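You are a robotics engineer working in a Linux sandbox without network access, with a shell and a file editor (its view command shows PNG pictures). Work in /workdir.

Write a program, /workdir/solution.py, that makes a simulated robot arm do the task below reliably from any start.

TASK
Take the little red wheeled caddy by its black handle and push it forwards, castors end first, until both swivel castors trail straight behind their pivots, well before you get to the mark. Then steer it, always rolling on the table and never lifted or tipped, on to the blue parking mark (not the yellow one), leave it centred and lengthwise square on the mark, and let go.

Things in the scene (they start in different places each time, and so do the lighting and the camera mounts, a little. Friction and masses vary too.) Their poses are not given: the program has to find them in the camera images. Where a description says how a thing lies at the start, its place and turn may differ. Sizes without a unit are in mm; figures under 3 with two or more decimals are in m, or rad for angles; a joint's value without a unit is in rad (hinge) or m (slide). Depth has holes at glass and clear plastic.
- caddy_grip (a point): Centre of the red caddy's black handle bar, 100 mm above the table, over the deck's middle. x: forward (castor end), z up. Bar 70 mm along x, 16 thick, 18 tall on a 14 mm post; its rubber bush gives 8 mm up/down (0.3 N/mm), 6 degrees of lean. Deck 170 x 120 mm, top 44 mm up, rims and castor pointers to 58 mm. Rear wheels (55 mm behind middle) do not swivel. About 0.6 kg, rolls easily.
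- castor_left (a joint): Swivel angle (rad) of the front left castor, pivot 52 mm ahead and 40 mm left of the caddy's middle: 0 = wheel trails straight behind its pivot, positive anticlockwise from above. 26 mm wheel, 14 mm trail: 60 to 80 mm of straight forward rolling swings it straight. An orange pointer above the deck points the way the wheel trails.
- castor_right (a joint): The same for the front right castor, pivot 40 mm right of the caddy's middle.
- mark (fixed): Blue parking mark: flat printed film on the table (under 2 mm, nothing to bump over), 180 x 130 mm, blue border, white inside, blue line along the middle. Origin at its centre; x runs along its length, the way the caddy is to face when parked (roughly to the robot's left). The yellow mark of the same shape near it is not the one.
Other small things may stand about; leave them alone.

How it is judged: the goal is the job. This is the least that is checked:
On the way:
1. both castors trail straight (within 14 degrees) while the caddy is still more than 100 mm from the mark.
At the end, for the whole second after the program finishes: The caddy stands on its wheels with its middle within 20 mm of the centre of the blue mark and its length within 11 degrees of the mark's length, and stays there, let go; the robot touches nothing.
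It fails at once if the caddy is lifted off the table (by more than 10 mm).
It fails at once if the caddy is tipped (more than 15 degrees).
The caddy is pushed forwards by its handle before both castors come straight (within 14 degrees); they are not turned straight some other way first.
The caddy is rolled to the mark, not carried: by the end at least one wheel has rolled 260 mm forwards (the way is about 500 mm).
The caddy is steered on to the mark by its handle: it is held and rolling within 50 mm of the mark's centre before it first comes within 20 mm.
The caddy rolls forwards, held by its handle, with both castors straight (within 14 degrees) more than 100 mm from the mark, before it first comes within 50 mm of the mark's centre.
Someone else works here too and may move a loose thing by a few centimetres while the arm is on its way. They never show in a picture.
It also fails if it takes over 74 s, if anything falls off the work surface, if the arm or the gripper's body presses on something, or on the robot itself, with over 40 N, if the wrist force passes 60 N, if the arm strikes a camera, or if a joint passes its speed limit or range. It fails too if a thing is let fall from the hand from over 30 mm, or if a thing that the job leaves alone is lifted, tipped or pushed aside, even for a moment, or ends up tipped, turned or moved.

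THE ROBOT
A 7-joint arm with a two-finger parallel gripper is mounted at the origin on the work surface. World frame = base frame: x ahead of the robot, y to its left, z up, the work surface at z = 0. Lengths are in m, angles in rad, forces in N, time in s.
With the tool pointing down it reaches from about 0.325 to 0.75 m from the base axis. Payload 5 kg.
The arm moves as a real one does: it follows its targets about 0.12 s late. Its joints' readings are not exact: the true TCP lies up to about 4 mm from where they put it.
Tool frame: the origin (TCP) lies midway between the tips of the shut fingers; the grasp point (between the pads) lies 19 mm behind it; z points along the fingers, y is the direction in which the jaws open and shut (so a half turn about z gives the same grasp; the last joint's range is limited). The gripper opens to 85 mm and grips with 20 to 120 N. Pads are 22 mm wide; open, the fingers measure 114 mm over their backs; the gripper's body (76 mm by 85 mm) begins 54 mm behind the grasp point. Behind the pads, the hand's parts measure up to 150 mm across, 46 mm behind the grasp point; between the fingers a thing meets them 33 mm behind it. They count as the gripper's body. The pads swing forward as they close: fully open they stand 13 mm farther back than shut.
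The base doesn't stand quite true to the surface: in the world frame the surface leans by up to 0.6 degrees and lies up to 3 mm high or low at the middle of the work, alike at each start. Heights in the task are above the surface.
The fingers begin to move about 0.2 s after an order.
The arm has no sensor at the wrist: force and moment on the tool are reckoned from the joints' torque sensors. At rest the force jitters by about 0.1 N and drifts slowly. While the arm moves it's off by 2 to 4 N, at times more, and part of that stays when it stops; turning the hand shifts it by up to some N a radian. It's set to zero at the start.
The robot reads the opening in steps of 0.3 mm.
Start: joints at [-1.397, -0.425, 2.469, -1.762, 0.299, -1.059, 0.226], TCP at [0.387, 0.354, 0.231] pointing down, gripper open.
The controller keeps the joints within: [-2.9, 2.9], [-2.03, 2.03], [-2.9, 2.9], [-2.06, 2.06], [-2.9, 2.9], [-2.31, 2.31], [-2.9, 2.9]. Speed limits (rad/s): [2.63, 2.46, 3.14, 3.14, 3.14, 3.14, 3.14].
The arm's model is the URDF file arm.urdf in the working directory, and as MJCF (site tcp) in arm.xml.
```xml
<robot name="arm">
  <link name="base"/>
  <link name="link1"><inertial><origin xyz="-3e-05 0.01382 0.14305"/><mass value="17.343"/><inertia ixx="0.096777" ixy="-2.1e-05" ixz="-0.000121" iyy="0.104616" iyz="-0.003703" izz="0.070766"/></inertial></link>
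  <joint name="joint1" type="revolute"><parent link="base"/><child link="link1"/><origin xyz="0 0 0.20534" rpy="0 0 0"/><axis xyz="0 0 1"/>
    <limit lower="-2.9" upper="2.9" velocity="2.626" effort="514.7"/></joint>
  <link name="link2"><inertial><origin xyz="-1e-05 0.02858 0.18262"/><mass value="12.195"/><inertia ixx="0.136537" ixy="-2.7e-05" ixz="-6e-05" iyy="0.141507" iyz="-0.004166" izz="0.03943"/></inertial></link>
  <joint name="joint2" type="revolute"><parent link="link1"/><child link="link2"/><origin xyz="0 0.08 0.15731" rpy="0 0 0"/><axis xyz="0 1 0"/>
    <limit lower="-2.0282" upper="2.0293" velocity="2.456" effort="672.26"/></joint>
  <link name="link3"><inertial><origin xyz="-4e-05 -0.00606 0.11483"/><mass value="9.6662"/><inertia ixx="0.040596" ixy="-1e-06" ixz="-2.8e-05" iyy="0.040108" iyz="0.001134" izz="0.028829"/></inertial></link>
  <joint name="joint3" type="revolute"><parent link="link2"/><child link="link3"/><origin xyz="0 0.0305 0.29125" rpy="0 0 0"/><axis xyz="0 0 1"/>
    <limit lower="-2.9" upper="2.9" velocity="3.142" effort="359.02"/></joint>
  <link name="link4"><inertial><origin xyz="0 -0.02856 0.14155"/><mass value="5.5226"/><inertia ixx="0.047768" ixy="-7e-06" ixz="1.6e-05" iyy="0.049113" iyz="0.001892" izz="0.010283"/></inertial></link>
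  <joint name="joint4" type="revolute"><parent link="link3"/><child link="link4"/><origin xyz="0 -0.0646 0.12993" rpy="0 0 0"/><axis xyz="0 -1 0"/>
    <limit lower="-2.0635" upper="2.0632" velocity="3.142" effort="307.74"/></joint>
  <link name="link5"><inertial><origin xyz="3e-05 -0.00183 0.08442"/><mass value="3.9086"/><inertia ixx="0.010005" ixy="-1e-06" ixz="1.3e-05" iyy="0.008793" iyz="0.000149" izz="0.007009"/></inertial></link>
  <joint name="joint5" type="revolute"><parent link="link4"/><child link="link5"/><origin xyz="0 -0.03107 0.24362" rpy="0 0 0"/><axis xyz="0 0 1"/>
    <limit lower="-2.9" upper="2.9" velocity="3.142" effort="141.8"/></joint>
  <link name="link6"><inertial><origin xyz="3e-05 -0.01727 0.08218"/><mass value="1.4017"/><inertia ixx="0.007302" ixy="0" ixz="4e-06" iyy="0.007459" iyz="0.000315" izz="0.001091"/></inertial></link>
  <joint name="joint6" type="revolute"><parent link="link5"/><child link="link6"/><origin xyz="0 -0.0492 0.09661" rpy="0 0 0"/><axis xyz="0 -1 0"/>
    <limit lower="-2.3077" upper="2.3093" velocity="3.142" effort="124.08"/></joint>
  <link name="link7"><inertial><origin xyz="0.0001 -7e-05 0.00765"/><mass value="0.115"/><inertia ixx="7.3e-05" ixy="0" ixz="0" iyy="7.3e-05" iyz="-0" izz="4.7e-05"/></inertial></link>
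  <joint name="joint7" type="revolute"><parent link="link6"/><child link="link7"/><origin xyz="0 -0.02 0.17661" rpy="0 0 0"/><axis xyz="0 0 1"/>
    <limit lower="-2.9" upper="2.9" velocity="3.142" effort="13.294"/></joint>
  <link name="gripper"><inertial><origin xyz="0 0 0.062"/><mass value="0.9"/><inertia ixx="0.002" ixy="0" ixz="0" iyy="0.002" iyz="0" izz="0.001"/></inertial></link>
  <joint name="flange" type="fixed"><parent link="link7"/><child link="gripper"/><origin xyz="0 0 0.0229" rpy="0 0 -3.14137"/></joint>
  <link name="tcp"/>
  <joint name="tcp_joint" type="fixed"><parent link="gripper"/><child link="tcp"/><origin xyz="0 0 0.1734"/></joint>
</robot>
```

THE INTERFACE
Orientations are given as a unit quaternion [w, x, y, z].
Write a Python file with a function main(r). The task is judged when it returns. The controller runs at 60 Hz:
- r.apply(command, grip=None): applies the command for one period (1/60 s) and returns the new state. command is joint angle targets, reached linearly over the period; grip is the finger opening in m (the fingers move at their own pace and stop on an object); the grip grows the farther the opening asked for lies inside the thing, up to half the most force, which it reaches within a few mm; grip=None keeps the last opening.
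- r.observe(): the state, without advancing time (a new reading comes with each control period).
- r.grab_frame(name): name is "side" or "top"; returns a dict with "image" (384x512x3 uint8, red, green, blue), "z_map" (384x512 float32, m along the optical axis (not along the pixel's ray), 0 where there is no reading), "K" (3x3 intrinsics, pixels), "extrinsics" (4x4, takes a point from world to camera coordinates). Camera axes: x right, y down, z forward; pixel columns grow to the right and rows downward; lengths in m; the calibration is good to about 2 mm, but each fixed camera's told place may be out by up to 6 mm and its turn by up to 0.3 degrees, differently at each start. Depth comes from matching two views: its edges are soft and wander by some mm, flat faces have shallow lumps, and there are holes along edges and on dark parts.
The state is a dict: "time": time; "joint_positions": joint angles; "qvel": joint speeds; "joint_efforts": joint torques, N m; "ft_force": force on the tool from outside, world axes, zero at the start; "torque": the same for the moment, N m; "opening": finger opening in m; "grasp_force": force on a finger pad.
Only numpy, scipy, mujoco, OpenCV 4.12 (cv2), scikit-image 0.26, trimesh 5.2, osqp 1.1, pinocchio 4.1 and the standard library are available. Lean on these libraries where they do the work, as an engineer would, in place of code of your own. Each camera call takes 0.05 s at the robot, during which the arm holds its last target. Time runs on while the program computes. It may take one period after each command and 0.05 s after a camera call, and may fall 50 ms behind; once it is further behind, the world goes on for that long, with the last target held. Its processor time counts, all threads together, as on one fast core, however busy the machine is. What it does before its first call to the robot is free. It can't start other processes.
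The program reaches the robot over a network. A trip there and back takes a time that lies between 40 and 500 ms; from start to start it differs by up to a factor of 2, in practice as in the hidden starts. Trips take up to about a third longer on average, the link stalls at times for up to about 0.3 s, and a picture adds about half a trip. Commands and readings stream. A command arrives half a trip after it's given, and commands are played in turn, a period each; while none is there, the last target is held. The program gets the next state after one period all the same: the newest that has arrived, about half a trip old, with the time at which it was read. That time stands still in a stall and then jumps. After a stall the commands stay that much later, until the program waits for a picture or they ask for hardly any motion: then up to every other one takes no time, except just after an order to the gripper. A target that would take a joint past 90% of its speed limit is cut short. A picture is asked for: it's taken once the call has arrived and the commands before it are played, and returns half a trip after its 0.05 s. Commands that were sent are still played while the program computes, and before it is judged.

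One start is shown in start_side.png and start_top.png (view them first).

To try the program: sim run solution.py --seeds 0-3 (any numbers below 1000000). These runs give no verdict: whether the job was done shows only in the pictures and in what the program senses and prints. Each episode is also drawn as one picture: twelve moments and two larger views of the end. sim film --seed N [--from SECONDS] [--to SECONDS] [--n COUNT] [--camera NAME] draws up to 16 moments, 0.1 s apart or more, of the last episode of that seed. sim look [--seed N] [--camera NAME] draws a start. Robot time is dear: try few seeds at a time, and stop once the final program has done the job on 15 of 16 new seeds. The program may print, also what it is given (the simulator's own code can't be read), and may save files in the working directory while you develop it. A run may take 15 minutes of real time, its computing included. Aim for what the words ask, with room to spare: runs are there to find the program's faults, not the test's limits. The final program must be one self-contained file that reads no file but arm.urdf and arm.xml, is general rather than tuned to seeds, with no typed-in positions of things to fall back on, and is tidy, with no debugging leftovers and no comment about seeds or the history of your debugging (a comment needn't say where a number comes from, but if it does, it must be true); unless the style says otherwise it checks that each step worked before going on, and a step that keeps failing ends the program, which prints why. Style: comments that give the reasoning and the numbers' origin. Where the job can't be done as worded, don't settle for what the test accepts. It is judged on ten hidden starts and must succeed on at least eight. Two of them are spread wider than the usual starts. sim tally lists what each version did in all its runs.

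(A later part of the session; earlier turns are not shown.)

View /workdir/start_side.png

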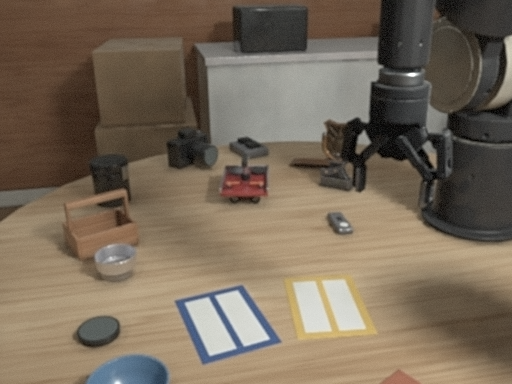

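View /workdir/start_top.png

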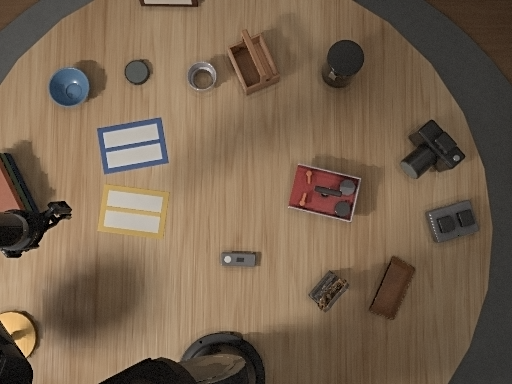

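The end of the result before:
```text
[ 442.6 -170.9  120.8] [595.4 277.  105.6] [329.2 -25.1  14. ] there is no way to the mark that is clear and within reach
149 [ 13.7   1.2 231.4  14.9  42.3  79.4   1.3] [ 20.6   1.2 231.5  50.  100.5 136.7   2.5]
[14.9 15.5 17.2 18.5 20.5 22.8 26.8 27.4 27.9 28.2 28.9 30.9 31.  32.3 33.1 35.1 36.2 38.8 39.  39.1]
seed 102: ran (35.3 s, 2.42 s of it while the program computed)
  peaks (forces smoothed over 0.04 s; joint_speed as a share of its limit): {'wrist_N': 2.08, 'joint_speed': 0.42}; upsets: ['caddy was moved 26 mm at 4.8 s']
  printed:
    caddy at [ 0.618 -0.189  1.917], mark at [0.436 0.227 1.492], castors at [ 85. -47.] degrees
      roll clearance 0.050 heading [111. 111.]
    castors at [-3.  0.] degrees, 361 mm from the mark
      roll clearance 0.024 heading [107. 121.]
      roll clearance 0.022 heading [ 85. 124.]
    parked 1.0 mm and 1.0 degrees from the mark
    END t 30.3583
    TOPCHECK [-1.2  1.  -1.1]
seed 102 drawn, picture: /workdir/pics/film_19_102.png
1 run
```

```bash
cd /workdir; cat solution.py; python3 -m pyflakes solution.py 2>&1 | head; awk 'length>115' solution.py
```

```text
"""Roll the red caddy by its handle on to the blue parking mark.

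Plan
  1. Survey with the top camera while the arm is out of its way: caddy, mark, clutter.
  2. Bring the hand over the handle. From here on the arm hides the caddy from above, so
     the side camera takes over. It sees hand, caddy and mark in one picture, so its own
     mounting error can be measured on the hand and taken out.
  3. Grip the bar and push straight ahead until the pointers show both castors trailing.
  4. Steer along a curve that the fixed rear wheels can roll, look again, roll on to the mark.
  5. Let go, rise, and check the result.

A pose is (x, y, heading) of a thing's middle on the table. Units are m, rad, N and s.
"""
import contextlib
import itertools

import cv2
import mujoco
import numpy as np
from scipy.interpolate import BPoly
from scipy.optimize import minimize
from scipy.spatial import cKDTree
from scipy.spatial.transform import Rotation

RATE = 60

# From the task description.
DECK_TOP = 0.044
BAR_THICKNESS = 0.016
REAR_AXLE = 0.055                  # behind the caddy's middle
PIVOT_X, PIVOT_Y = 0.052, 0.040    # castor pivots
TRAIL = 0.014
WHEEL_RADIUS = 0.013
GRIP_HEIGHT = 0.100 - 0.019        # TCP height that puts the pads' middle on the bar's middle
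OPEN = 0.085

HOVER_HEIGHT = 0.130               # open fingertips stand 13 mm higher: 34 mm over the bar's top
TRAVEL_HEIGHT = 0.24               # about the starting height, above the clutter
REACH = (0.34, 0.75)               # radii at which Arm.solve has a posture at GRIP_HEIGHT
FIRST_PUSH = 0.080                 # the task gives 60 to 80 mm for the castors to swing straight
EXTRA_PUSH = 0.020                 # added for as long as they are not seen straight
STRAIGHT = np.radians(9)           # 14 degrees are allowed; the rest is for reading error
STEERING_ROOM = 0.15               # castors must be straight this far out (the task says 100 mm)
LAST_STRETCH = 0.080               # the last look is taken this far out, with room to correct
PARKED = (0.008, np.radians(4))    # asked for while holding; 20 mm and 11 degrees are allowed
LEFT_PARKED = (0.012, np.radians(6))   # asked for once let go
ROLL_SPEED = 0.06                  # mean; slow, so a stall of the link is only a small jolt
FORCE_LIMIT = 18.0                 # change in one move: well over the reading's error, under 40 N
GOOD_FIT = 0.8                     # correlation of picture and model; true fits measured over 0.9
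GOOD_POINTER = 0.6                 # the same for a pointer, some pixels long; measured over 0.75


class Failure(Exception):
    """A step did not work; the text says why."""


# ------------------------------------------------------------------------------ geometry

def rot(angle):
    c, s = np.cos(angle), np.sin(angle)
    return np.array([[c, -s], [s, c]])


def wrap(angle):
    return (angle + np.pi) % (2 * np.pi) - np.pi


def ahead(pose, distance):
    """The pose (or poses) moved along its own heading."""
    heading = pose[..., 2]
    return pose + distance * np.stack([np.cos(heading), np.sin(heading), 0 * heading], -1)


def gap(a, b):
    """Distance and angle between two poses."""
    return np.linalg.norm(a[:2] - b[:2]), abs(wrap(a[2] - b[2]))


def within(a, b, tolerance):
    return bool(np.all(np.less(gap(a, b), tolerance)))


def prism(outline, z0, z1):
    return np.vstack([np.c_[outline, np.full(len(outline), z)] for z in (z0, z1)])


def box(x0, x1, y0, y1, z0, z1):
    return prism([(x0, y0), (x1, y0), (x1, y1), (x0, y1)], z0, z1)


def disc(x, y, radius, z0, z1):
    a = np.linspace(0, 2 * np.pi, 14, endpoint=False)
    return prism(np.c_[x + radius * np.cos(a), y + radius * np.sin(a)], z0, z1)


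# ---------------------------------------------------------------------------- perception
# Depth edges wander by some mm, so depth only picks things out and gives the table plane.
# Poses come from drawing a model of the thing and matching it with the colour picture.
# A model is a list of (corners of a convex solid, shade), drawn in order. Sizes that the
# task does not give were fitted to camera pictures.

# Shaded by brightness, with the table at 0, about two thirds of the way from blue to white.
MARK_MODEL = [(box(-0.090, 0.090, -0.065, 0.065, 0.001, 0.001), -2.0),   # blue film
              (box(-0.075, 0.075, 0.006, 0.050, 0.001, 0.001), 1.0),     # white panels
              (box(-0.075, 0.075, -0.006, -0.050, 0.001, 0.001), 1.0)]
# From the near face of the gripper's body to its axis. The body's radius is 38 mm, but with
# that the side camera put the grip 9 mm ahead of the bar's middle (measured by how the caddy
# swung round the TCP in turns), so the 9 mm are taken off.
HAND_FACE = 0.029
COLOUR_BLUR = 2.3                  # pixels, fitted: the cameras blur colour more than brightness
BRIGHTNESS_BLUR = 0.7


def caddy_model(pose, eye):
    """The caddy as seen from eye, shaded by how red it looks."""
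    eye_y = (rot(-pose[2]) @ (eye[:2] - pose[:2]))[1]
    solids = [(box(-0.085, 0.085, -0.06, 0.06, 0.036, DECK_TOP), 1.0),
              (box(-0.085, -0.080, -0.06, 0.06, DECK_TOP, 0.058), 0.2),
              (box(-0.085, -0.080, -0.06, 0.06, 0.058, 0.058), 0.0)]
    near_rims = []
    for side in (1, -1):
        y0, y1 = 0.055 * side, 0.060 * side
        rim = box(-0.085, 0.085, y0, y1, DECK_TOP, 0.058)
        if eye_y * side < 0.06:    # its shiny inner face is in view and mirrors the deck
            solids += [(rim, 0.55), (box(-0.085, 0.085, y0, y1, 0.058, 0.058), 0.0),
                       (box(0.085, 0.085, y0, y1, DECK_TOP, 0.058), 0.0)]
        else:
            near_rims.append((rim, 0.0))
    not_red = [disc(-0.056, 0.0285, 0.0215, DECK_TOP, 0.052),    # two round things on the deck
               disc(-0.056, -0.0285, 0.0215, DECK_TOP, 0.052),
               disc(0, 0, 0.010, DECK_TOP, 0.061),               # bush, post and bar
               disc(0, 0, 0.007, DECK_TOP, 0.091),
               box(-0.035, 0.035, -0.008, 0.008, 0.091, 0.109)]
    return solids + [(solid, 0.0) for solid in not_red] + near_rims


def pointer_model(side, angle):
    """The pointer of the left (side 1) or right (side -1) castor."""
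    needle = box(-0.026, 0, -0.002, 0.002, 0.055, 0.060)
    needle[:, :2] = needle[:, :2] @ rot(angle).T + (PIVOT_X, PIVOT_Y * side)
    return [(needle, 1.0), (disc(PIVOT_X, PIVOT_Y * side, 0.006, 0.054, 0.060), 1.0)]


def correlation(a, b):
    """Blind to gain and offset, and so to the lighting."""
    a, b = a - a.mean(), b - b.mean()
    return float((a * b).sum() / np.sqrt((a * a).sum() * (b * b).sum() + 1e-9))


def climb(score, start):
    """The nearest peak of score(x) and its height. x has 3 parts, scaled to steps of about 1."""
    best = minimize(lambda x: -score(x), start, method="Nelder-Mead",
                    options=dict(initial_simplex=start + np.eye(4, 3, -1), xatol=0.04, fatol=1e-3))
    return best.x, -best.fun


def blobs(mask, count):
    """The largest connected patches of a mask, as masks."""
    _, labels, stats, _ = cv2.connectedComponentsWithStats(mask.astype(np.uint8))
    areas = stats[1:, cv2.CC_STAT_AREA]
    return [labels == i + 1 for i in np.argsort(-areas)[:count] if areas[i] > 60]


class View:
    """One camera picture. Its results carry that camera's mounting error."""

    def __init__(self, frame, plane=None):
        image = frame["image"].astype(np.float32)
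        self.brightness = image @ np.float32([0.3, 0.6, 0.1])
        self.redness = image @ np.float32([1, -2, 1])     # near zero on wood, grey and white
        self.blueness = image @ np.float32([-1, 0, 1])
        self.projection = frame["K"] @ frame["extrinsics"][:3]
        to_world = np.linalg.inv(frame["extrinsics"])
        self.eye = to_world[:3, 3]
        v, u = np.indices(frame["z_map"].shape)
        self.rays = np.dstack([u, v, np.ones_like(u)]) @ (to_world[:3, :3] @ np.linalg.inv(frame["K"])).T
        self.depth = np.where(frame["z_map"] > 0, frame["z_map"], np.nan)
        self.points = self.eye + self.rays * self.depth[..., None]
        self.plane = self.fit_table() if plane is None else plane
        self.height = self.points[..., 2] - self.points[..., :2] @ self.plane[:2] - self.plane[2]

    def fit_table(self):
        """(a, b, c) of z = ax + by + c, trimmed down to twice the depth noise of 2 mm."""
        p = self.points[::2, ::2].reshape(-1, 3)
        p = p[(abs(p[:, 2]) < 0.03) & (p[:, 0] > 0.25) & (np.hypot(p[:, 0], p[:, 1]) < 0.8)]
        if len(p) < 1000:
            raise Failure("the table is not in view")
        basis, keep = np.c_[p[:, :2], np.ones(len(p))], np.ones(len(p), bool)
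        for band in (0.010, 0.006, 0.004, 0.004):
            plane = np.linalg.lstsq(basis[keep], p[keep, 2], rcond=None)[0]
            keep = abs(basis @ plane - p[:, 2]) < band
        return plane

    def project(self, pose, corners):
        xy = corners[:, :2] @ rot(pose[2]).T + pose[:2]
        z = corners[:, 2] + xy @ self.plane[:2] + self.plane[2]
        h = np.c_[xy, z] @ self.projection[:, :3].T + self.projection[:, 3]
        return h[:, :2] / h[:, 2:]

    def on_table(self, mask, height):
        """Where the masked pixels' rays meet a level above the table."""
        normal, rays = np.r_[-self.plane[:2], 1], self.rays[mask]
        length = (self.plane[2] + height - normal @ self.eye) / (rays @ normal)
        return self.eye[:2] + rays[:, :2] * length[:, None]

    def window(self, pose, corners, margin):
        uv, size = self.project(pose, corners), np.array(self.depth.shape[::-1])
        lo = np.clip(uv.min(0) - margin, 0, size - 2).astype(int)
        hi = np.clip(uv.max(0) + margin + 1, lo + 2, size).astype(int)
        return np.s_[lo[1]:hi[1], lo[0]:hi[0]]

    def draw(self, pose, model, window, blur):
        """The model's picture in a window, drawn 4 times too large to resolve parts of a pixel."""
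        rows, cols = window
        size = (cols.stop - cols.start, rows.stop - rows.start)
        canvas = np.zeros((4 * size[1], 4 * size[0]), np.float32)
        for corners, shade in model:
            uv = (self.project(pose, corners) - (cols.start, rows.start) + 0.5) * 4 - 0.5
            cv2.fillConvexPoly(canvas, cv2.convexHull(np.int32(np.round(uv * 16))), shade, shift=4)
        return cv2.GaussianBlur(cv2.resize(canvas, size, interpolation=cv2.INTER_AREA), (0, 0), blur)

    def fit(self, picture, pose, model, margin, blur):
        """The nearby pose at which the model matches best, and the correlation there."""
        window, step = self.window(pose, model[0][0], margin), np.array([0.004, 0.004, 0.05])
        x, score = climb(lambda x: correlation(self.draw(pose + x * step, model, window, blur), picture[window]),
                         np.zeros(3))
        return pose + x * step, score

    def caddy(self, headings):
        """The caddy's pose, searched from the given headings; None if it is not seen."""
        at_deck = abs(self.height - DECK_TOP) < 0.02
        for blob in blobs(at_deck & (self.redness > 0.5 * np.percentile(self.redness[at_deck], 99.5)), 3):
            centre = np.r_[self.on_table(blob, DECK_TOP).mean(0), 0]
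            window = self.window(centre, box(-0.11, 0.11, -0.11, 0.11, DECK_TOP, DECK_TOP), 2)
            # The rear of the deck is covered, so the red patch lies ahead of the middle.
            guesses = [ahead(centre + (0, 0, heading), -0.025) for heading in headings]
            pose = max(guesses, key=lambda p: correlation(
                self.draw(p, caddy_model(p, self.eye), window, COLOUR_BLUR), self.redness[window]))
            for _ in range(2):
                pose, score = self.fit(self.redness, pose, caddy_model(pose, self.eye), 10, COLOUR_BLUR)
            if score > GOOD_FIT:
                return pose
        return None

    def mark(self):
        """The blue mark's pose, facing the robot's left; None if it is not seen."""
        flat_blue = (self.blueness > 5) & ~(abs(self.height) > 0.012)    # keeps holes in the depth
        best, best_score = None, GOOD_FIT
        for blob in blobs(flat_blue, 3):
            centre, _, degrees = cv2.minAreaRect(np.float32(self.on_table(blob, 0.001)))
            # Take the side that points most to the left: the long one may be cut by the frame.
            pose = np.r_[centre, np.radians((degrees - 45) % 90 + 45)]
            for _ in range(2):
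                pose, score = self.fit(self.brightness, pose, MARK_MODEL, 2, BRIGHTNESS_BLUR)
            if score > best_score:
                best, best_score = pose, score
        return best

    def castor(self, pose, side):
        """A castor's swivel angle, read from its pointer; nan if that can't be read.

        2 mm of error in the caddy's pose would look like 6 degrees, so the pointer is free to
        slide a little, and its direction comes from its shape alone.
        """
        patch = box(0.018, 0.080, 0.006 * side, 0.054 * side, 0.056, 0.056)    # the deck around it
        window = self.window(pose, patch, 1)
        inside = self.draw(pose, [(patch, 1.0)], window, 0.1) > 0.5
        step = np.array([0.002, 0.002, 0.15])

        def score(x):
            dx, dy, angle = x * step
            if np.hypot(dx, dy) > 0.008:
                return -1.0
            drawn = self.draw(pose + (dx, dy, 0), pointer_model(side, angle), window, BRIGHTNESS_BLUR)
            return correlation(drawn[inside], self.brightness[window][inside])

        starts = sorted((np.array([0, 0, a]) / step for a in np.radians(np.arange(-180, 180, 10))), key=score)
        x, best = max((climb(score, start) for start in starts[-4:]), key=lambda peak: peak[1])
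        return wrap(x[2] * step[2]) if best > GOOD_POINTER else np.nan

    def castors(self, pose):
        return np.array([self.castor(pose, side) for side in (1, -1)])

    def hand_offset(self, tcp):
        """What to add to this (side) camera's x, y to get the arm's; None if the hand is not seen.

        Hand and wrist are round from 125 to 280 mm above the TCP. The middle of their outline
        gives the error across the line of sight, the body's near face the error along it.
        """
        sight = (tcp[:2] - self.eye[:2]) / np.linalg.norm(tcp[:2] - self.eye[:2])
        axes = np.array([sight, (-sight[1], sight[0])])
        along, across = np.moveaxis((self.points[..., :2] - tcp[:2]) @ axes.T, -1, 0)
        up = self.points[..., 2] - tcp[2]
        wrist = (up > 0.125) & (up < 0.28) & (abs(along) < 0.07) & (abs(across) < 0.07)
        if wrist.sum() < 400:
            return None
        middle = across[wrist].mean()
        face = wrist & (up < 0.16) & (abs(across - middle) < 0.010)
        if face.sum() < 20:
            return None
        return -np.array([np.median(along[face]) + HAND_FACE, middle]) @ axes

    def clutter(self, caddy):
        """x, y and height of all that stands on the table below the hand, but for the caddy."""
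        standing = (self.height > 0.006) & (self.height < 0.13)
< truncated lines 306-361 >
...e rear wheels can't slide sideways, so the curve is the track of the rear axle and the
    heading is its tangent. Three control points in line at each end of the Bezier curve make
    it begin and end without turning, as the straight castors stand.
    """
    first, last = ahead(start, -REAR_AXLE), ahead(goal, -REAR_AXLE)
    chord = last[:2] - first[:2]
    length, t = np.linalg.norm(chord), np.linspace(0, 1, 121)
    shares, options = (0.06, 0.12, 0.2, 0.3, 0.4, 0.5, 0.65), []
    for out, back, bulge in itertools.product(shares, shares, np.linspace(-0.6, 0.6, 9)):
        head = [ahead(first, k * out * length)[:2] for k in (0, 0.5, 1)]
        tail = [ahead(last, -k * back * length)[:2] for k in (1, 0.5, 0)]
        middle = (head[2] + tail[0]) / 2 + bulge * rot(np.pi / 2) @ chord
        curve = BPoly(np.array(head + [middle] + tail)[:, None], [0, 1])
        track, tangent = curve(t), curve(t, 1)
        heading = np.unwrap(np.arctan2(tangent[:, 1], tangent[:, 0]))
        poses = ahead(np.c_[track, heading - heading[0] + start[2]], REAR_AXLE)
        radius = np.hypot(poses[:, 0], poses[:, 1])
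        if REACH[0] < radius.min() and radius.max() < REACH[1]:
            bending = np.sum(np.diff(heading) ** 2 / np.linalg.norm(np.diff(track, axis=0), axis=1))
            options.append((bending, poses))
    best_cost, best = np.inf, None
    for bending, poses in sorted(options, key=lambda option: option[0]):
        if bending > best_cost:
            break
        room = clutter.room(poses[::2])
        # Closeness counts all along the way, so one tight spot does not excuse another. Passing
        # at 20 mm for 50 mm weighs about as much as 0.7 rad of turn at a radius of 0.1 m.
        steps = np.linalg.norm(np.gradient(poses[::2, :2], axis=0), axis=1)
        cost = bending + 1000 * steps @ (np.exp(-room / 0.01) - np.exp(-AMPLE_ROOM / 0.01))
        if room.min() > LEAST_ROOM and cost < best_cost:
            best_cost, best = cost, poses
    if best is None:
        raise Failure("there is no way to the mark that is clear and within reach")
    return best


# ----------------------------------------------------------------------------------- arm

def ease(duration):
    """Progress from 0 to 1 for each control period, beginning and ending at rest."""
    t = np.linspace(0, 1, int(duration * RATE) + 1)[1:]
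    return t * t * (3 - 2 * t)


class Arm:
    """Moves the tool, pointing down. A target is (x, y, z, yaw of the tool's x axis)."""

    def __init__(self, robot):
        self.model = mujoco.MjModel.from_xml_path("arm.xml")
        self.data = mujoco.MjData(self.model)
        self.robot = robot
        self.joints = np.array(robot.observe()["joint_positions"])

    def forward(self, joints):
        self.data.qpos[:] = joints
        mujoco.mj_kinematics(self.model, self.data)
        return self.data.site_xpos[0].copy(), self.data.site_xmat[0].reshape(3, 3)

    @property
    def target(self):
        """The target last sent."""
        position, axes = self.forward(self.joints)
        return np.r_[position, np.arctan2(axes[1, 0], axes[0, 0])]

    def solve(self, target, joints):
        """Newton's method from the given joints.

        Joint 3 takes up the spare freedom. Because of the links' side offsets, turning it one
        way lets the arm reach closer in and the other way farther out, so it follows the radius.
        """
        joints, free, jacobian = joints.copy(), [0, 1, 3, 4, 5, 6], np.zeros((6, 7))
        joints[2] = 2.5 * (np.hypot(target[0], target[1]) - 0.59)
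        c, s = np.cos(target[3]), np.sin(target[3])
        wanted = np.array([[c, s, 0], [s, -c, 0], [0, 0, -1]])
        for _ in range(50):
            position, axes = self.forward(joints)
            error = np.r_[target[:3] - position, Rotation.from_matrix(wanted @ axes.T).as_rotvec()]
            if abs(error).max() < 1e-5:
                if np.all(abs(joints) < self.model.jnt_range[:, 1] - 0.01):
                    return joints
                break
            mujoco.mj_comPos(self.model, self.data)
            mujoco.mj_jacSite(self.model, self.data, jacobian[:3], jacobian[3:], 0)
            step = np.linalg.lstsq(jacobian[:, free], error, rcond=None)[0]
            joints[free] += step / max(1, abs(step).max() / 0.3)
        raise Failure(f"the arm can't reach {np.round(target, 3)}")

    def play(self, trajectory, openings=itertools.repeat(None)):
        """Stream joint targets, and stop if the hand runs into something."""
        before = np.array(self.robot.observe()["ft_force"])
        for joints, opening in zip(trajectory, openings):
            state = self.robot.apply(joints, opening)
            self.joints = joints
            if np.linalg.norm(state["ft_force"] - before) > FORCE_LIMIT:
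                raise Failure("the hand met an unexpected force")

    def hold(self, duration):
        self.play([self.joints] * int(duration * RATE))

    def set_fingers(self, opening, duration):
        """A slow ramp, so that the pads don't knock the free-rolling caddy."""
        ramp = np.linspace(self.robot.observe()["opening"], opening, int(duration * RATE))
        self.play([self.joints] * len(ramp), ramp)
        self.hold(0.4)             # the fingers start 0.2 s late

    def swing_to(self, target):
        """From the start posture, in joint space: the TCP arcs up and over the table."""
        bearing = np.arctan2(target[1], target[0])
        goal = self.solve(target, np.array([bearing, 0.6, 0, -1.5, 0, -1.05, wrap(bearing - target[3])]))
        change = goal - self.joints
        self.play(self.joints + np.outer(ease(abs(change).max() / 0.8), change))

    def follow(self, targets, speed):
        """Move through targets at a mean speed; a radian of turn counts as 0.1 m."""
        targets = np.vstack([self.target, targets])
        targets[:, 3] = np.unwrap(targets[:, 3])
        steps = np.linalg.norm(np.diff(targets, axis=0) * (1, 1, 1, 0.1), axis=1)
        travelled = np.r_[0, np.cumsum(steps + 1e-9)]
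        progress = travelled[-1] * ease(0.4 + travelled[-1] / speed)
        trajectory = [self.joints]
        for target in np.transpose([np.interp(progress, travelled, column) for column in targets.T]):
            trajectory.append(self.solve(target, trajectory[-1]))
        # Solved in full beforehand: the stream never waits, and no move is begun that can't be ended.
        self.play(trajectory)


# ---------------------------------------------------------------------------------- task

class Job:
    """Poses named seen or ending in _seen are the side camera's; the rest are the arm's."""

    def __init__(self, robot):
        self.robot = robot
        self.arm = Arm(robot)
        self.side_plane = None     # the table as the side camera sees it
        self.table = None          # best estimate of the table plane
        self.offset = np.zeros(3)  # side camera's + offset = arm's; only x and y are ever set
        self.caddy = self.mark_seen = self.clutter_seen = None
        self.flip = 0.0            # tool yaw - caddy heading: 0 or a half turn
        self.holding = False

    @property
    def mark(self):
        return self.mark_seen + self.offset

    @property
    def clutter(self):
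        return Clutter(self.clutter_seen + self.offset)

    def find(self, camera, what, search):
        """Take pictures until search finds the thing in one. Returns the view and the find."""
        for _ in range(3):
            self.arm.hold(0.3)     # the arm runs 0.12 s behind its targets
            view = View(self.robot.grab_frame(camera), self.side_plane if camera == "side" else None)
            found = search(view)
            if found is not None:
                return view, found
        raise Failure(f"the {camera} camera can't find the {what}")

    def look(self):
        """A side view and the caddy's pose in it, wherever it may have been moved to."""
        headings = self.caddy[2] + np.radians(np.arange(-40, 41, 10))
        return self.find("side", "caddy", lambda view: view.caddy(headings))

    def tool_at(self, pose, height):
        """The tool target over a caddy pose. It keeps its height above the leaning table."""
        return np.r_[pose[:2], self.table @ np.r_[pose[:2], 1] + height, pose[2] + self.flip]

    def survey(self):
        any_heading = np.radians(np.arange(-90, 270, 10))
        top, self.caddy = self.find("top", "caddy", lambda view: view.caddy(any_heading))
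        side, self.mark_seen = self.find("side", "blue mark", View.mark)
        self.side_plane = side.plane
        # Each camera's tilt is out by up to 0.3 degrees; their mean is better than either.
        self.table = (top.plane + side.plane) / 2
        # The mark is in both pictures and ties the top camera's map to the side camera's.
        mark_from_top = top.mark()
        shift = np.zeros(2) if mark_from_top is None else self.mark_seen[:2] - mark_from_top[:2]
        self.clutter_seen = top.clutter(self.caddy) + np.r_[shift, 0]
        # Of the two equal grasps take the one that leaves the last joint more room on the way.
        route = np.vstack([self.caddy, curved_path(ahead(self.caddy, FIRST_PUSH), self.mark, self.clutter)])
        last_joint = np.arctan2(route[:, 1], route[:, 0]) - route[:, 2]
        self.flip = min((0.0, -np.pi), key=lambda flip: abs(last_joint - flip).max())
        print(f"caddy at {np.round(self.caddy, 3)}, mark at {np.round(self.mark, 3)}, "
              f"castors at {np.degrees(top.castors(self.caddy)).round()} degrees")

    def approach(self):
        above = self.tool_at(self.caddy, TRAVEL_HEIGHT)
        above[:2] *= min(1, 0.65 / np.linalg.norm(above[:2]))    # the reach is shorter up here
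        self.arm.swing_to(above)
        self.arm.follow(self.tool_at(self.caddy, HOVER_HEIGHT), 0.12)

    def sight_hand(self):
        """Measure the side camera's error, as the mean of two pictures of the hand."""
        sightings = [self.find("side", "hand", lambda view: view.hand_offset(self.arm.target[:3]))[1]
                     for _ in range(2)]
        self.offset[:2] = np.mean(sightings, axis=0)

    def grip(self):
        """Take the bar. Someone may move the caddy, so look before each step towards it."""
        for _ in range(4):
            view, seen = self.look()
            self.caddy = seen + self.offset
            self.arm.follow(self.tool_at(self.caddy, HOVER_HEIGHT), 0.10)
            if not within(self.look()[1], seen, (0.008, np.radians(5))):
                continue
            self.arm.follow(self.tool_at(self.caddy, GRIP_HEIGHT), 0.08)
            if within(self.look()[1], seen, (0.005, np.radians(4))):
                self.arm.set_fingers(0.008, 1.6)     # 8 mm inside the bar gives the full grip
                self.holding = True
                self.arm.hold(0.4)
                if self.bar_in_hand():
                    # The side camera adds whatever was moved since the survey.
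                    self.clutter_seen = np.vstack([self.clutter_seen, view.clutter(seen)])
                    self.look_while_holding()
                    return
            self.let_go()
        raise Failure("could not get hold of the handle")

    def bar_in_hand(self):
        state = self.robot.observe()
        return abs(state["opening"] - BAR_THICKNESS) < 0.004 and state["grasp_force"] > 5

    def look_while_holding(self):
        """Check that the caddy follows the hand, and renew the camera's offset from it."""
        view, seen = self.look()
        if not self.bar_in_hand() or not within(seen + self.offset, self.caddy, (0.02, np.radians(8))):
            raise Failure("the caddy has slipped in the hand")
        # Position only: the pads lie flat on the bar, so the arm knows the heading better.
        self.offset[:2] = self.caddy[:2] - seen[:2]
        return view, seen

    def roll(self, poses):
        self.arm.follow([self.tool_at(pose, GRIP_HEIGHT) for pose in poses], ROLL_SPEED)
        self.caddy = poses[-1]

    def roll_straight(self, distance):
        path = np.linspace(self.caddy, ahead(self.caddy, distance), 20)
        room = self.clutter.room(path)
        if room.min() < min(LEAST_ROOM, room[0]):      # rolling away from a near thing is fine
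            raise Failure("something stands in the caddy's way")
        self.roll(path)

    def straighten_castors(self):
        push = FIRST_PUSH
        for _ in range(6):
            push = min(push, gap(self.caddy, self.mark)[0] - STEERING_ROOM)
            if push < 0.005:
                break
            self.roll_straight(push)
            view, seen = self.look_while_holding()
            angles = view.castors(seen)
            print(f"castors at {np.degrees(angles).round()} degrees, "
                  f"{1000 * gap(self.caddy, self.mark)[0]:.0f} mm from the mark")
            if np.all(abs(angles) < STRAIGHT):
                return
            push = EXTRA_PUSH
        raise Failure("the castors were not seen straight in the room there is before the mark")

    def park(self):
        """Steer most of the way, look again, and roll on to the mark. Back off if it is missed."""
        route = curved_path(self.caddy, self.mark, self.clutter)
        self.roll(route[np.linalg.norm(route[:, :2] - self.mark[:2], axis=1) > LAST_STRETCH])
        for attempt in range(3):
            if attempt:
                self.roll(route[::-1])
            self.look_while_holding()
            route = curved_path(self.caddy, self.mark, self.clutter)
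            self.roll(route)
            if within(self.look_while_holding()[1], self.mark_seen, PARKED):
                return
        raise Failure("could not bring the caddy square on to the mark")

    def let_go(self):
        """Open the fingers and rise clear of the bar."""
        self.holding = False
        if self.robot.observe()["opening"] < OPEN - 0.005:
            self.arm.set_fingers(OPEN, 1.2)
            self.arm.hold(0.3)
            if self.robot.observe()["opening"] < 0.06:
                raise Failure("the fingers did not open")
        self.arm.follow(self.arm.target + (0, 0, HOVER_HEIGHT - GRIP_HEIGHT, 0), 0.08)

    def check_result(self):
        seen = self.look()[1]
        distance, angle = gap(seen, self.mark_seen)
        report = f"{1000 * distance:.1f} mm and {np.degrees(angle):.1f} degrees from the mark"
        if not within(seen, self.mark_seen, LEFT_PARKED):
            raise Failure("once let go, the caddy stands " + report)
        print("parked " + report)


def main(r):
    job = Job(r)
    try:
        job.survey()
        job.approach()
        job.sight_hand()
        job.grip()
        job.straighten_castors()
        job.park()
        job.let_go()
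        job.check_result()
    except Failure as failure:
        print("stopped:", failure)
        if job.holding:
            with contextlib.suppress(Failure):     # the first reason is the one that matters
                job.let_go()
```

```bash
cd /workdir; python3 - <<'E'
s=open('solution.py').read()
def rep(a,b):
    global s
    assert s.count(a)==1,a
    s=s.replace(a,b)
i=s.index("# From the near face of the gripper");j=s.index("HAND_FACE =")
s=s[:i]+'''# From the near face of the gripper's body to its axis: the body's 38 mm radius, less a 9 mm bias
# between hand and caddy in the side view (calibrated from how a held caddy swings round the TCP).
'''+s[j:]
rep('''        self.hold(0.4)             # the fingers start 0.2 s late
''','''        self.hold(0.4)             # the fingers start 0.2 s late

    def wait_for(self, condition):
        """Whether condition() comes true in 1.5 s, which outlasts a slow trip and a stall."""
        for _ in range(15):
            if condition():
                return True
            self.hold(0.1)
        return False
''')
rep('''                self.arm.hold(0.4)
                if self.bar_in_hand():''','''                if self.arm.wait_for(self.bar_in_hand):''')
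rep('''            self.arm.hold(0.3)
            if self.robot.observe()["opening"] < 0.06:''','''            if not self.arm.wait_for(lambda: self.robot.observe()["opening"] > OPEN - 0.005):''')
open('solution.py','w').write(s)
E
sim run solution.py --seeds 200-203
```

```text
seed 200: ran (30.71 s, 0.79 s of it while the program computed)
  peaks (forces smoothed over 0.04 s; joint_speed as a share of its limit): {'wrist_N': 1.84, 'joint_speed': 0.38}
  printed:
    caddy at [ 0.579 -0.32   1.316], mark at [0.449 0.251 1.439], castors at [118. -81.] degrees
    castors at [ 1. -1.] degrees, 496 mm from the mark
    parked 1.0 mm and 0.3 degrees from the mark
seed 201: ran (29.68 s, 0.62 s of it while the program computed)
  peaks (forces smoothed over 0.04 s; joint_speed as a share of its limit): {'wrist_N': 1.76, 'joint_speed': 0.38}
  printed:
    caddy at [ 0.51  -0.307  1.121], mark at [0.464 0.232 1.608], castors at [ 42. -60.] degrees
    castors at [2. 1.] degrees, 470 mm from the mark
    parked 0.9 mm and 0.4 degrees from the mark
seed 202: ran (31.05 s, 0.69 s of it while the program computed)
  peaks (forces smoothed over 0.04 s; joint_speed as a share of its limit): {'wrist_N': 2.12, 'joint_speed': 0.39}
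  printed:
    caddy at [ 0.606 -0.27   1.465], mark at [0.441 0.227 1.644], castors at [ 70. -79.] degrees
    castors at [ 4. -5.] degrees, 438 mm from the mark
    parked 1.2 mm and 0.3 degrees from the mark
seed 203: ran (29.37 s, 0.64 s of it while the program computed)
  peaks (forces smoothed over 0.04 s; joint_speed as a share of its limit): {'wrist_N': 2.01, 'joint_speed': 0.38}; upsets: ['caddy was moved 23 mm at 5.7 s']
  printed:
    caddy at [ 0.55  -0.211  1.681], mark at [0.448 0.213 1.459], castors at [ 111. -107.] degrees
    castors at [-2. -3.] degrees, 336 mm from the mark
    parked 0.7 mm and 0.6 degrees from the mark
seed 200 drawn, picture: /workdir/pics/film_23_200.png
seed 201 drawn, picture: /workdir/pics/film_23_201.png
seed 202 drawn, picture: /workdir/pics/film_23_202.png
seed 203 drawn, picture: /workdir/pics/film_23_203.png
4 run
```

```bash
cd /workdir; sim run solution.py --seeds 204-209 | grep -v drawn
```

View /workdir/pics/film_23_201.png

```text
seed 204: ran (30.89 s, 0.66 s of it while the program computed)
  peaks (forces smoothed over 0.04 s; joint_speed as a share of its limit): {'wrist_N': 2.18, 'joint_speed': 0.38}
  printed:
    caddy at [ 0.526 -0.272  1.442], mark at [0.446 0.257 1.46 ], castors at [  56. -107.] degrees
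    castors at [ 2. -1.] degrees, 443 mm from the mark
    parked 0.8 mm and 0.0 degrees from the mark
seed 205: ran (28.63 s, 0.62 s of it while the program computed)
  peaks (forces smoothed over 0.04 s; joint_speed as a share of its limit): {'wrist_N': 1.9, 'joint_speed': 0.38}; upsets: ['caddy was moved 21 mm at 5.5 s']
  printed:
    caddy at [ 0.492 -0.205  1.392], mark at [0.459 0.2   1.448], castors at [113. -48.] degrees
    castors at [ 0. -1.] degrees, 350 mm from the mark
    parked 0.6 mm and 0.4 degrees from the mark
seed 206: ran (28.73 s, 1.3 s of it while the program computed)
  peaks (forces smoothed over 0.04 s; joint_speed as a share of its limit): {'wrist_N': 2.19, 'joint_speed': 0.38}; upsets: ['caddy was moved 22 mm at 5.5 s']
  printed:
    caddy at [ 0.573 -0.242  1.861], mark at [0.453 0.214 1.497], castors at [ nan -54.] degrees
    castors at [-6. -7.] degrees, 367 mm from the mark
    parked 1.7 mm and 0.2 degrees from the mark
seed 207: ran (29.88 s, 0.63 s of it while the program computed)
  peaks (forces smoothed over 0.04 s; joint_speed as a share of its limit): {'wrist_N': 2.4, 'joint_speed': 0.38}; upsets: ['caddy was moved 16 mm at 4.3 s']
  printed:
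    caddy at [ 0.519 -0.254  1.75 ], mark at [0.441 0.224 1.606], castors at [  86. -118.] degrees
    castors at [ 1. -7.] degrees, 403 mm from the mark
    parked 0.8 mm and 0.3 degrees from the mark
seed 208: ran (31.57 s, 0.55 s of it while the program computed)
  peaks (forces smoothed over 0.04 s; joint_speed as a share of its limit): {'wrist_N': 1.86, 'joint_speed': 0.38}
  printed:
    caddy at [ 0.564 -0.389  1.273], mark at [0.463 0.238 1.589], castors at [ 61. -45.] degrees
    castors at [3. 0.] degrees, 566 mm from the mark
    parked 1.1 mm and 0.3 degrees from the mark
seed 209: ran (29.22 s, 0.67 s of it while the program computed)
  peaks (forces smoothed over 0.04 s; joint_speed as a share of its limit): {'wrist_N': 2.18, 'joint_speed': 0.38}
  printed:
    caddy at [ 0.563 -0.27   1.312], mark at [0.62  0.247 1.374], castors at [ 66. -45.] degrees
    castors at [-3. -4.] degrees, 432 mm from the mark
    parked 0.4 mm and 0.2 degrees from the mark
6 run
```

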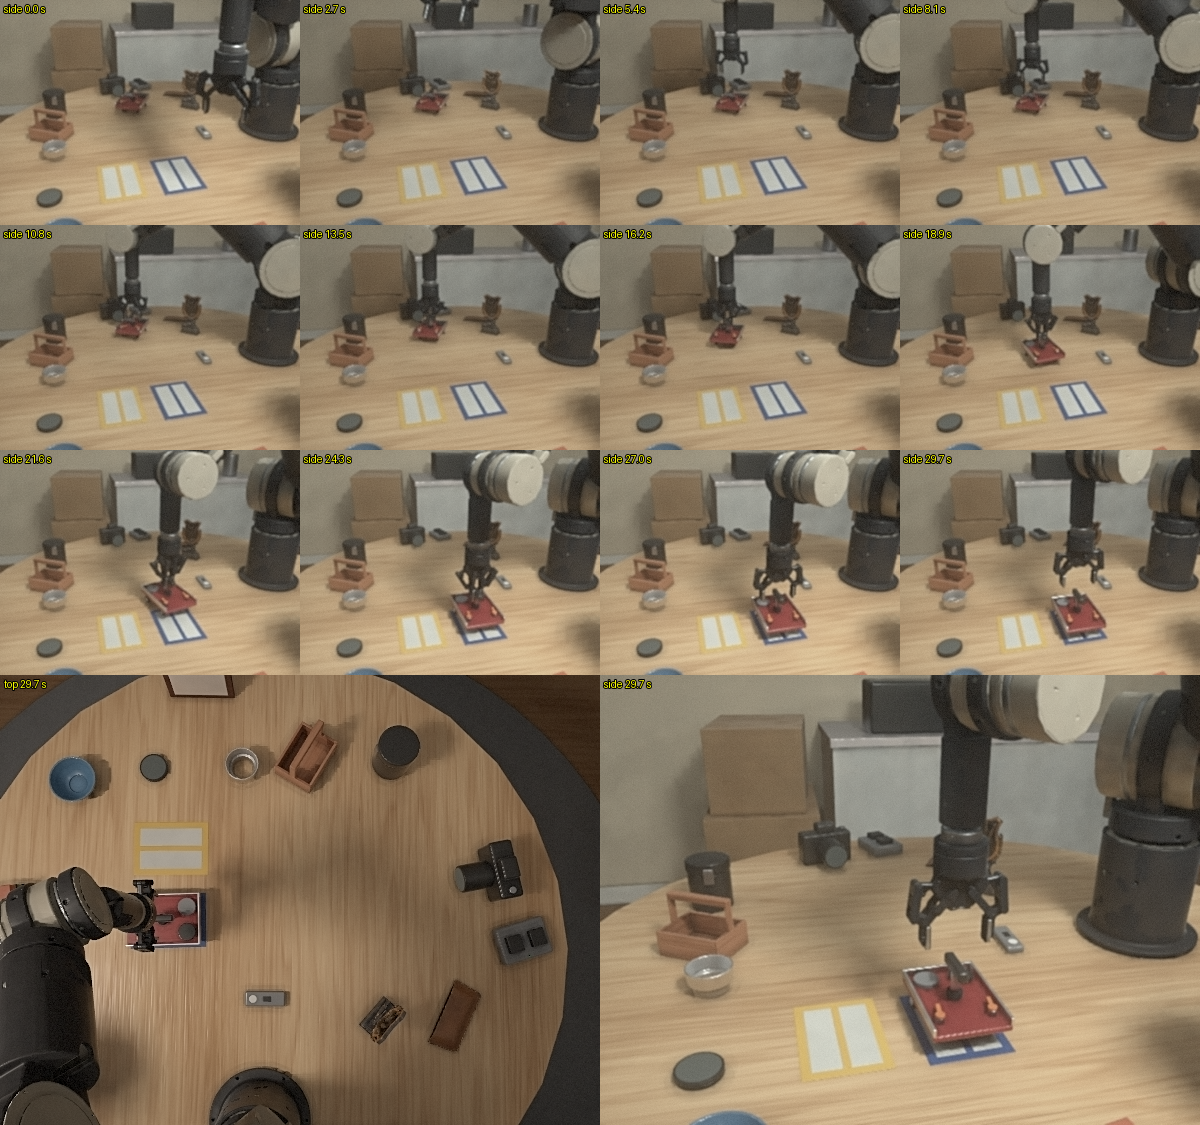

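```bash
cd /workdir; sim run solution.py --seeds 210-215 | grep -v drawn; sim tally; python3 - <<'E'
import cv2,glob,numpy as np
fs=sorted(glob.glob('pics/film_*_2[01][0-9].png'),key=lambda f:f[-7:]);I=[]
for f in fs:
    a=cv2.imread(f);I.append(np.hstack([a[0:225,0:300],a[450:675,900:1200]]))
I+=[I[0]*0]*(-len(I)%3);print(len(fs));cv2.imwrite('pics/a.png',np.vstack([np.hstack(I[i:i+3]) for i in range(0,len(I),3)]))
E
```

View /workdir/pics/a.png

```text
seed 210: ran (31.52 s, 0.62 s of it while the program computed)
  peaks (forces smoothed over 0.04 s; joint_speed as a share of its limit): {'wrist_N': 1.7, 'joint_speed': 0.38}; upsets: ['caddy was moved 23 mm at 5.2 s']
  printed:
    caddy at [ 0.525 -0.325  1.792], mark at [0.618 0.234 1.619], castors at [114. -65.] degrees
    castors at [ 0. -5.] degrees, 492 mm from the mark
    parked 0.4 mm and 0.2 degrees from the mark
seed 211: ran (30.82 s, 0.69 s of it while the program computed)
  peaks (forces smoothed over 0.04 s; joint_speed as a share of its limit): {'wrist_N': 2.7, 'joint_speed': 0.38}; upsets: ['caddy was moved 22 mm at 5.2 s']
  printed:
    caddy at [ 0.566 -0.374  1.468], mark at [0.44  0.221 1.629], castors at [ 98. -86.] degrees
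    castors at [ 3. -1.] degrees, 512 mm from the mark
    parked 2.9 mm and 0.3 degrees from the mark
seed 212: ran (29.57 s, 0.68 s of it while the program computed)
  peaks (forces smoothed over 0.04 s; joint_speed as a share of its limit): {'wrist_N': 1.81, 'joint_speed': 0.38}
  printed:
    caddy at [ 0.525 -0.357  1.522], mark at [0.622 0.194 1.686], castors at [  88. -109.] degrees
    castors at [-1. -1.] degrees, 470 mm from the mark
    parked 1.4 mm and 0.6 degrees from the mark
seed 213: ran (28.7 s, 0.62 s of it while the program computed)
  peaks (forces smoothed over 0.04 s; joint_speed as a share of its limit): {'wrist_N': 2.21, 'joint_speed': 0.38}
  printed:
    caddy at [ 0.553 -0.234  1.698], mark at [0.619 0.251 1.528], castors at [  73. -100.] degrees
    castors at [-0. -1.] degrees, 420 mm from the mark
    parked 1.0 mm and 0.4 degrees from the mark
seed 214: ran (30.4 s, 0.67 s of it while the program computed)
  peaks (forces smoothed over 0.04 s; joint_speed as a share of its limit): {'wrist_N': 2.05, 'joint_speed': 0.38}; upsets: ['caddy was moved 24 mm at 5.0 s']
  printed:
    caddy at [ 0.474 -0.322  1.527], mark at [0.439 0.225 1.734], castors at [ 98. -77.] degrees
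    castors at [1. 1.] degrees, 471 mm from the mark
    parked 1.1 mm and 0.6 degrees from the mark
seed 215: ran (30.01 s, 0.56 s of it while the program computed)
  peaks (forces smoothed over 0.04 s; joint_speed as a share of its limit): {'wrist_N': 1.67, 'joint_speed': 0.38}; upsets: ['caddy was moved 25 mm at 4.1 s']
  printed:
    caddy at [ 0.52  -0.389  1.444], mark at [0.464 0.191 1.719], castors at [ 94. -43.] degrees
    castors at [ 2. -0.] degrees, 474 mm from the mark
    parked 1.8 mm and 0.2 degrees from the mark
6 run
version 1, grab.py: 6 runs, on seeds 0-5; peak wrist force 0 N, highest fall 0 mm, largest shift of a thing to be left alone 0 mm
version 2, ex.py: 1 runs, on seeds 0; peak wrist force 1 N, highest fall 0 mm, largest shift of a thing to be left alone 0 mm
version 3, dev.py: 6 runs, on seeds 0-1,4-7; peak wrist force 2 N, highest fall 0 mm, largest shift of a thing to be left alone 0 mm
version 4, inj.py: 1 runs, on seeds 8; peak wrist force 3 N, highest fall 0 mm, largest shift of a thing to be left alone 0 mm
version 5, dev.py: 4 runs, on seeds 100-103; peak wrist force 2 N, highest fall 0 mm, largest shift of a thing to be left alone 0 mm
version 6, dev.py: 1 runs, on seeds 102; peak wrist force 2 N, highest fall 0 mm, largest shift of a thing to be left alone 0 mm
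version 7, solution.py as it stands: 16 runs, on seeds 200-215; peak wrist force 3 N, highest fall 0 mm, largest shift of a thing to be left alone 0 mm
16
```

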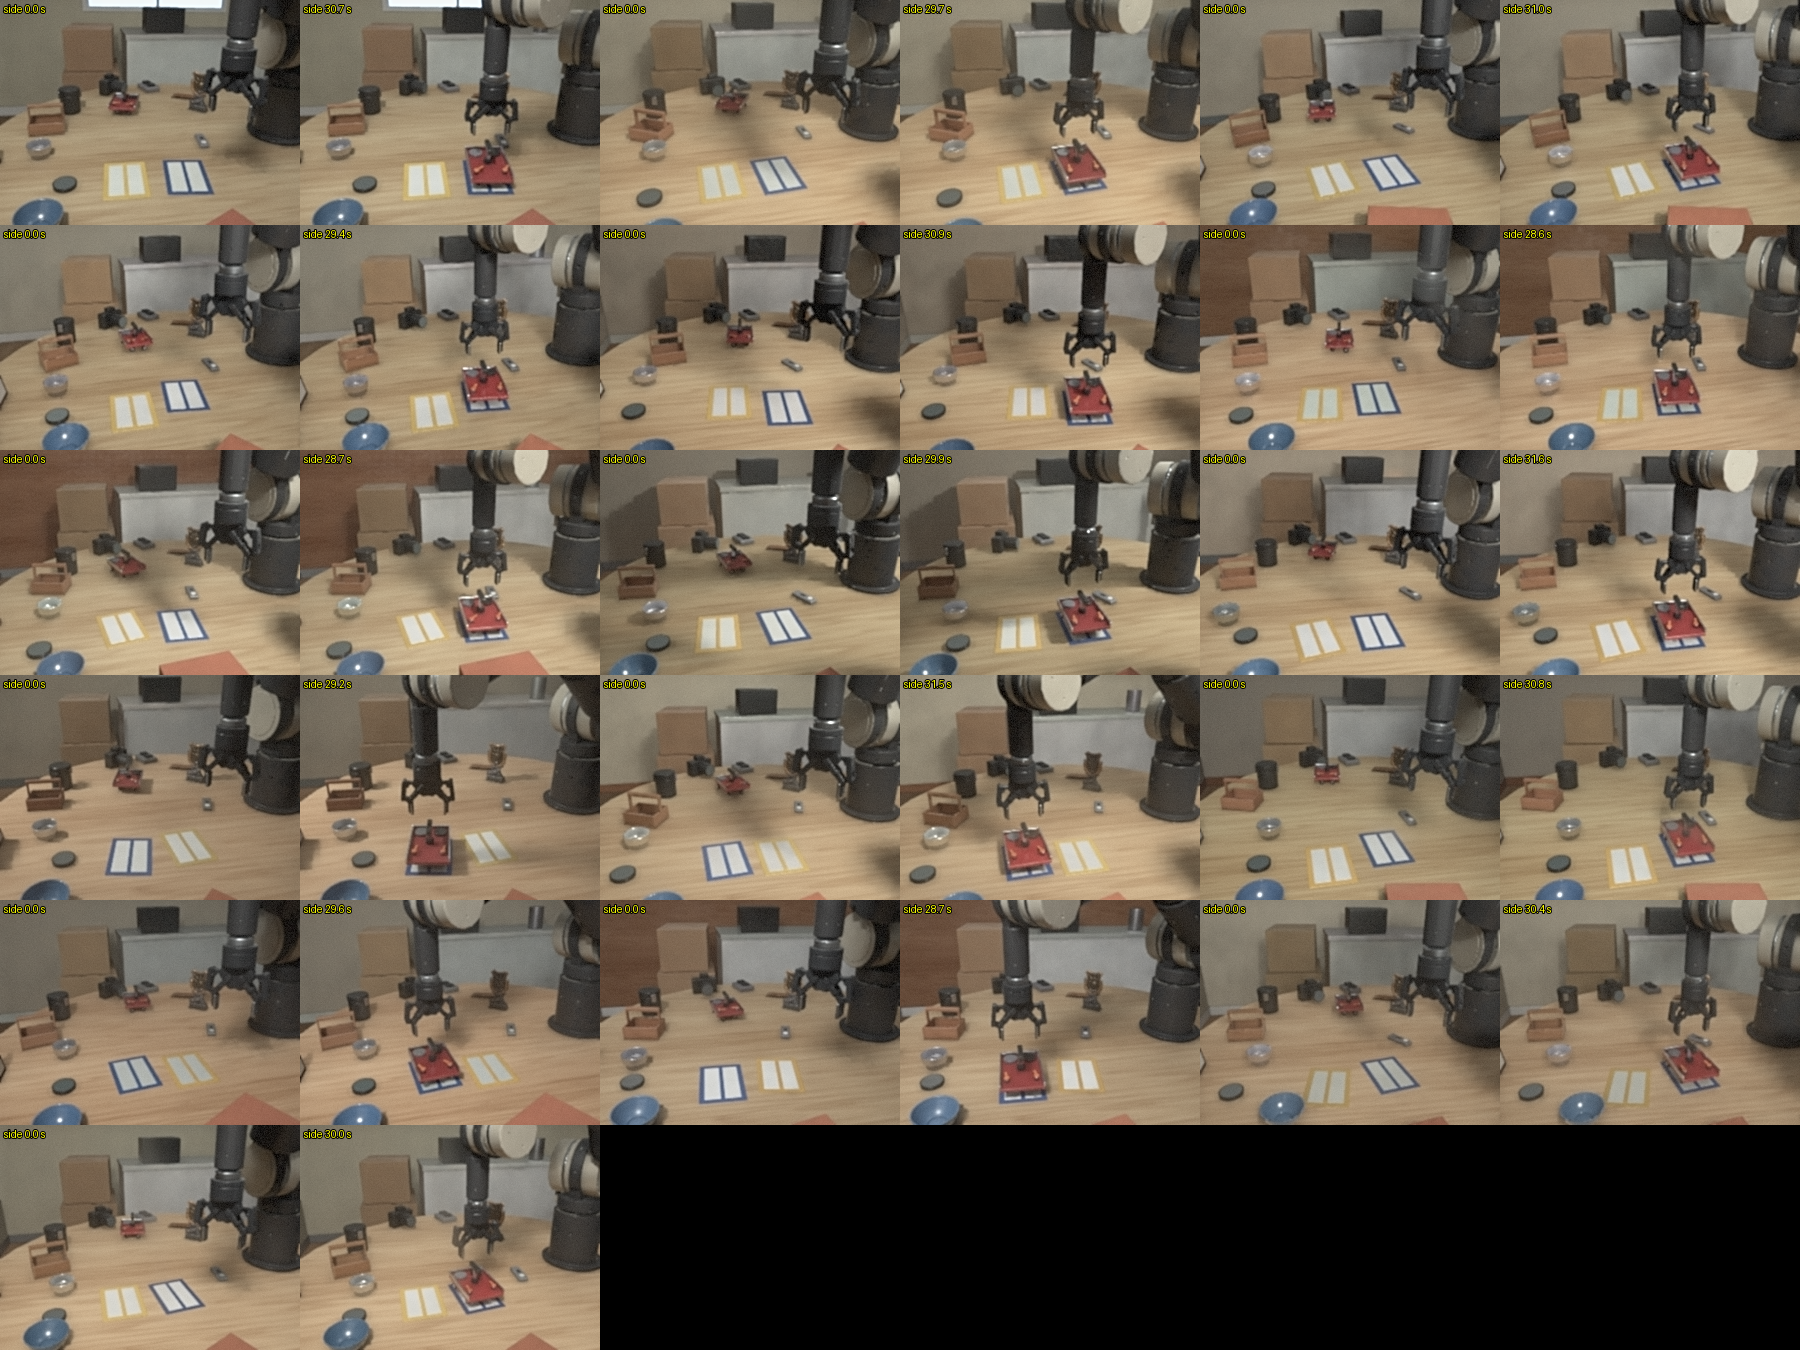

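```bash
cd /workdir; cp solution.py /tmp/tested.py; sed -i 's/# the same for a pointer, some pixels long; measured over 0.75/# the same for a pointer; from the side they measured over 0.75/' solution.py
python3 -c "
import ast;print(ast.dump(ast.parse(open('solution.py').read()))==ast.dump(ast.parse(open('/tmp/tested.py').read())))"
rm -rf data t[0-9]*.py v*.py per.py ex.py grab.py dev.py inj.py mk.sh __pycache__; ls
```

```text
True
arm.urdf
arm.xml
pics
solution.py
start_side.png
start_top.png
```

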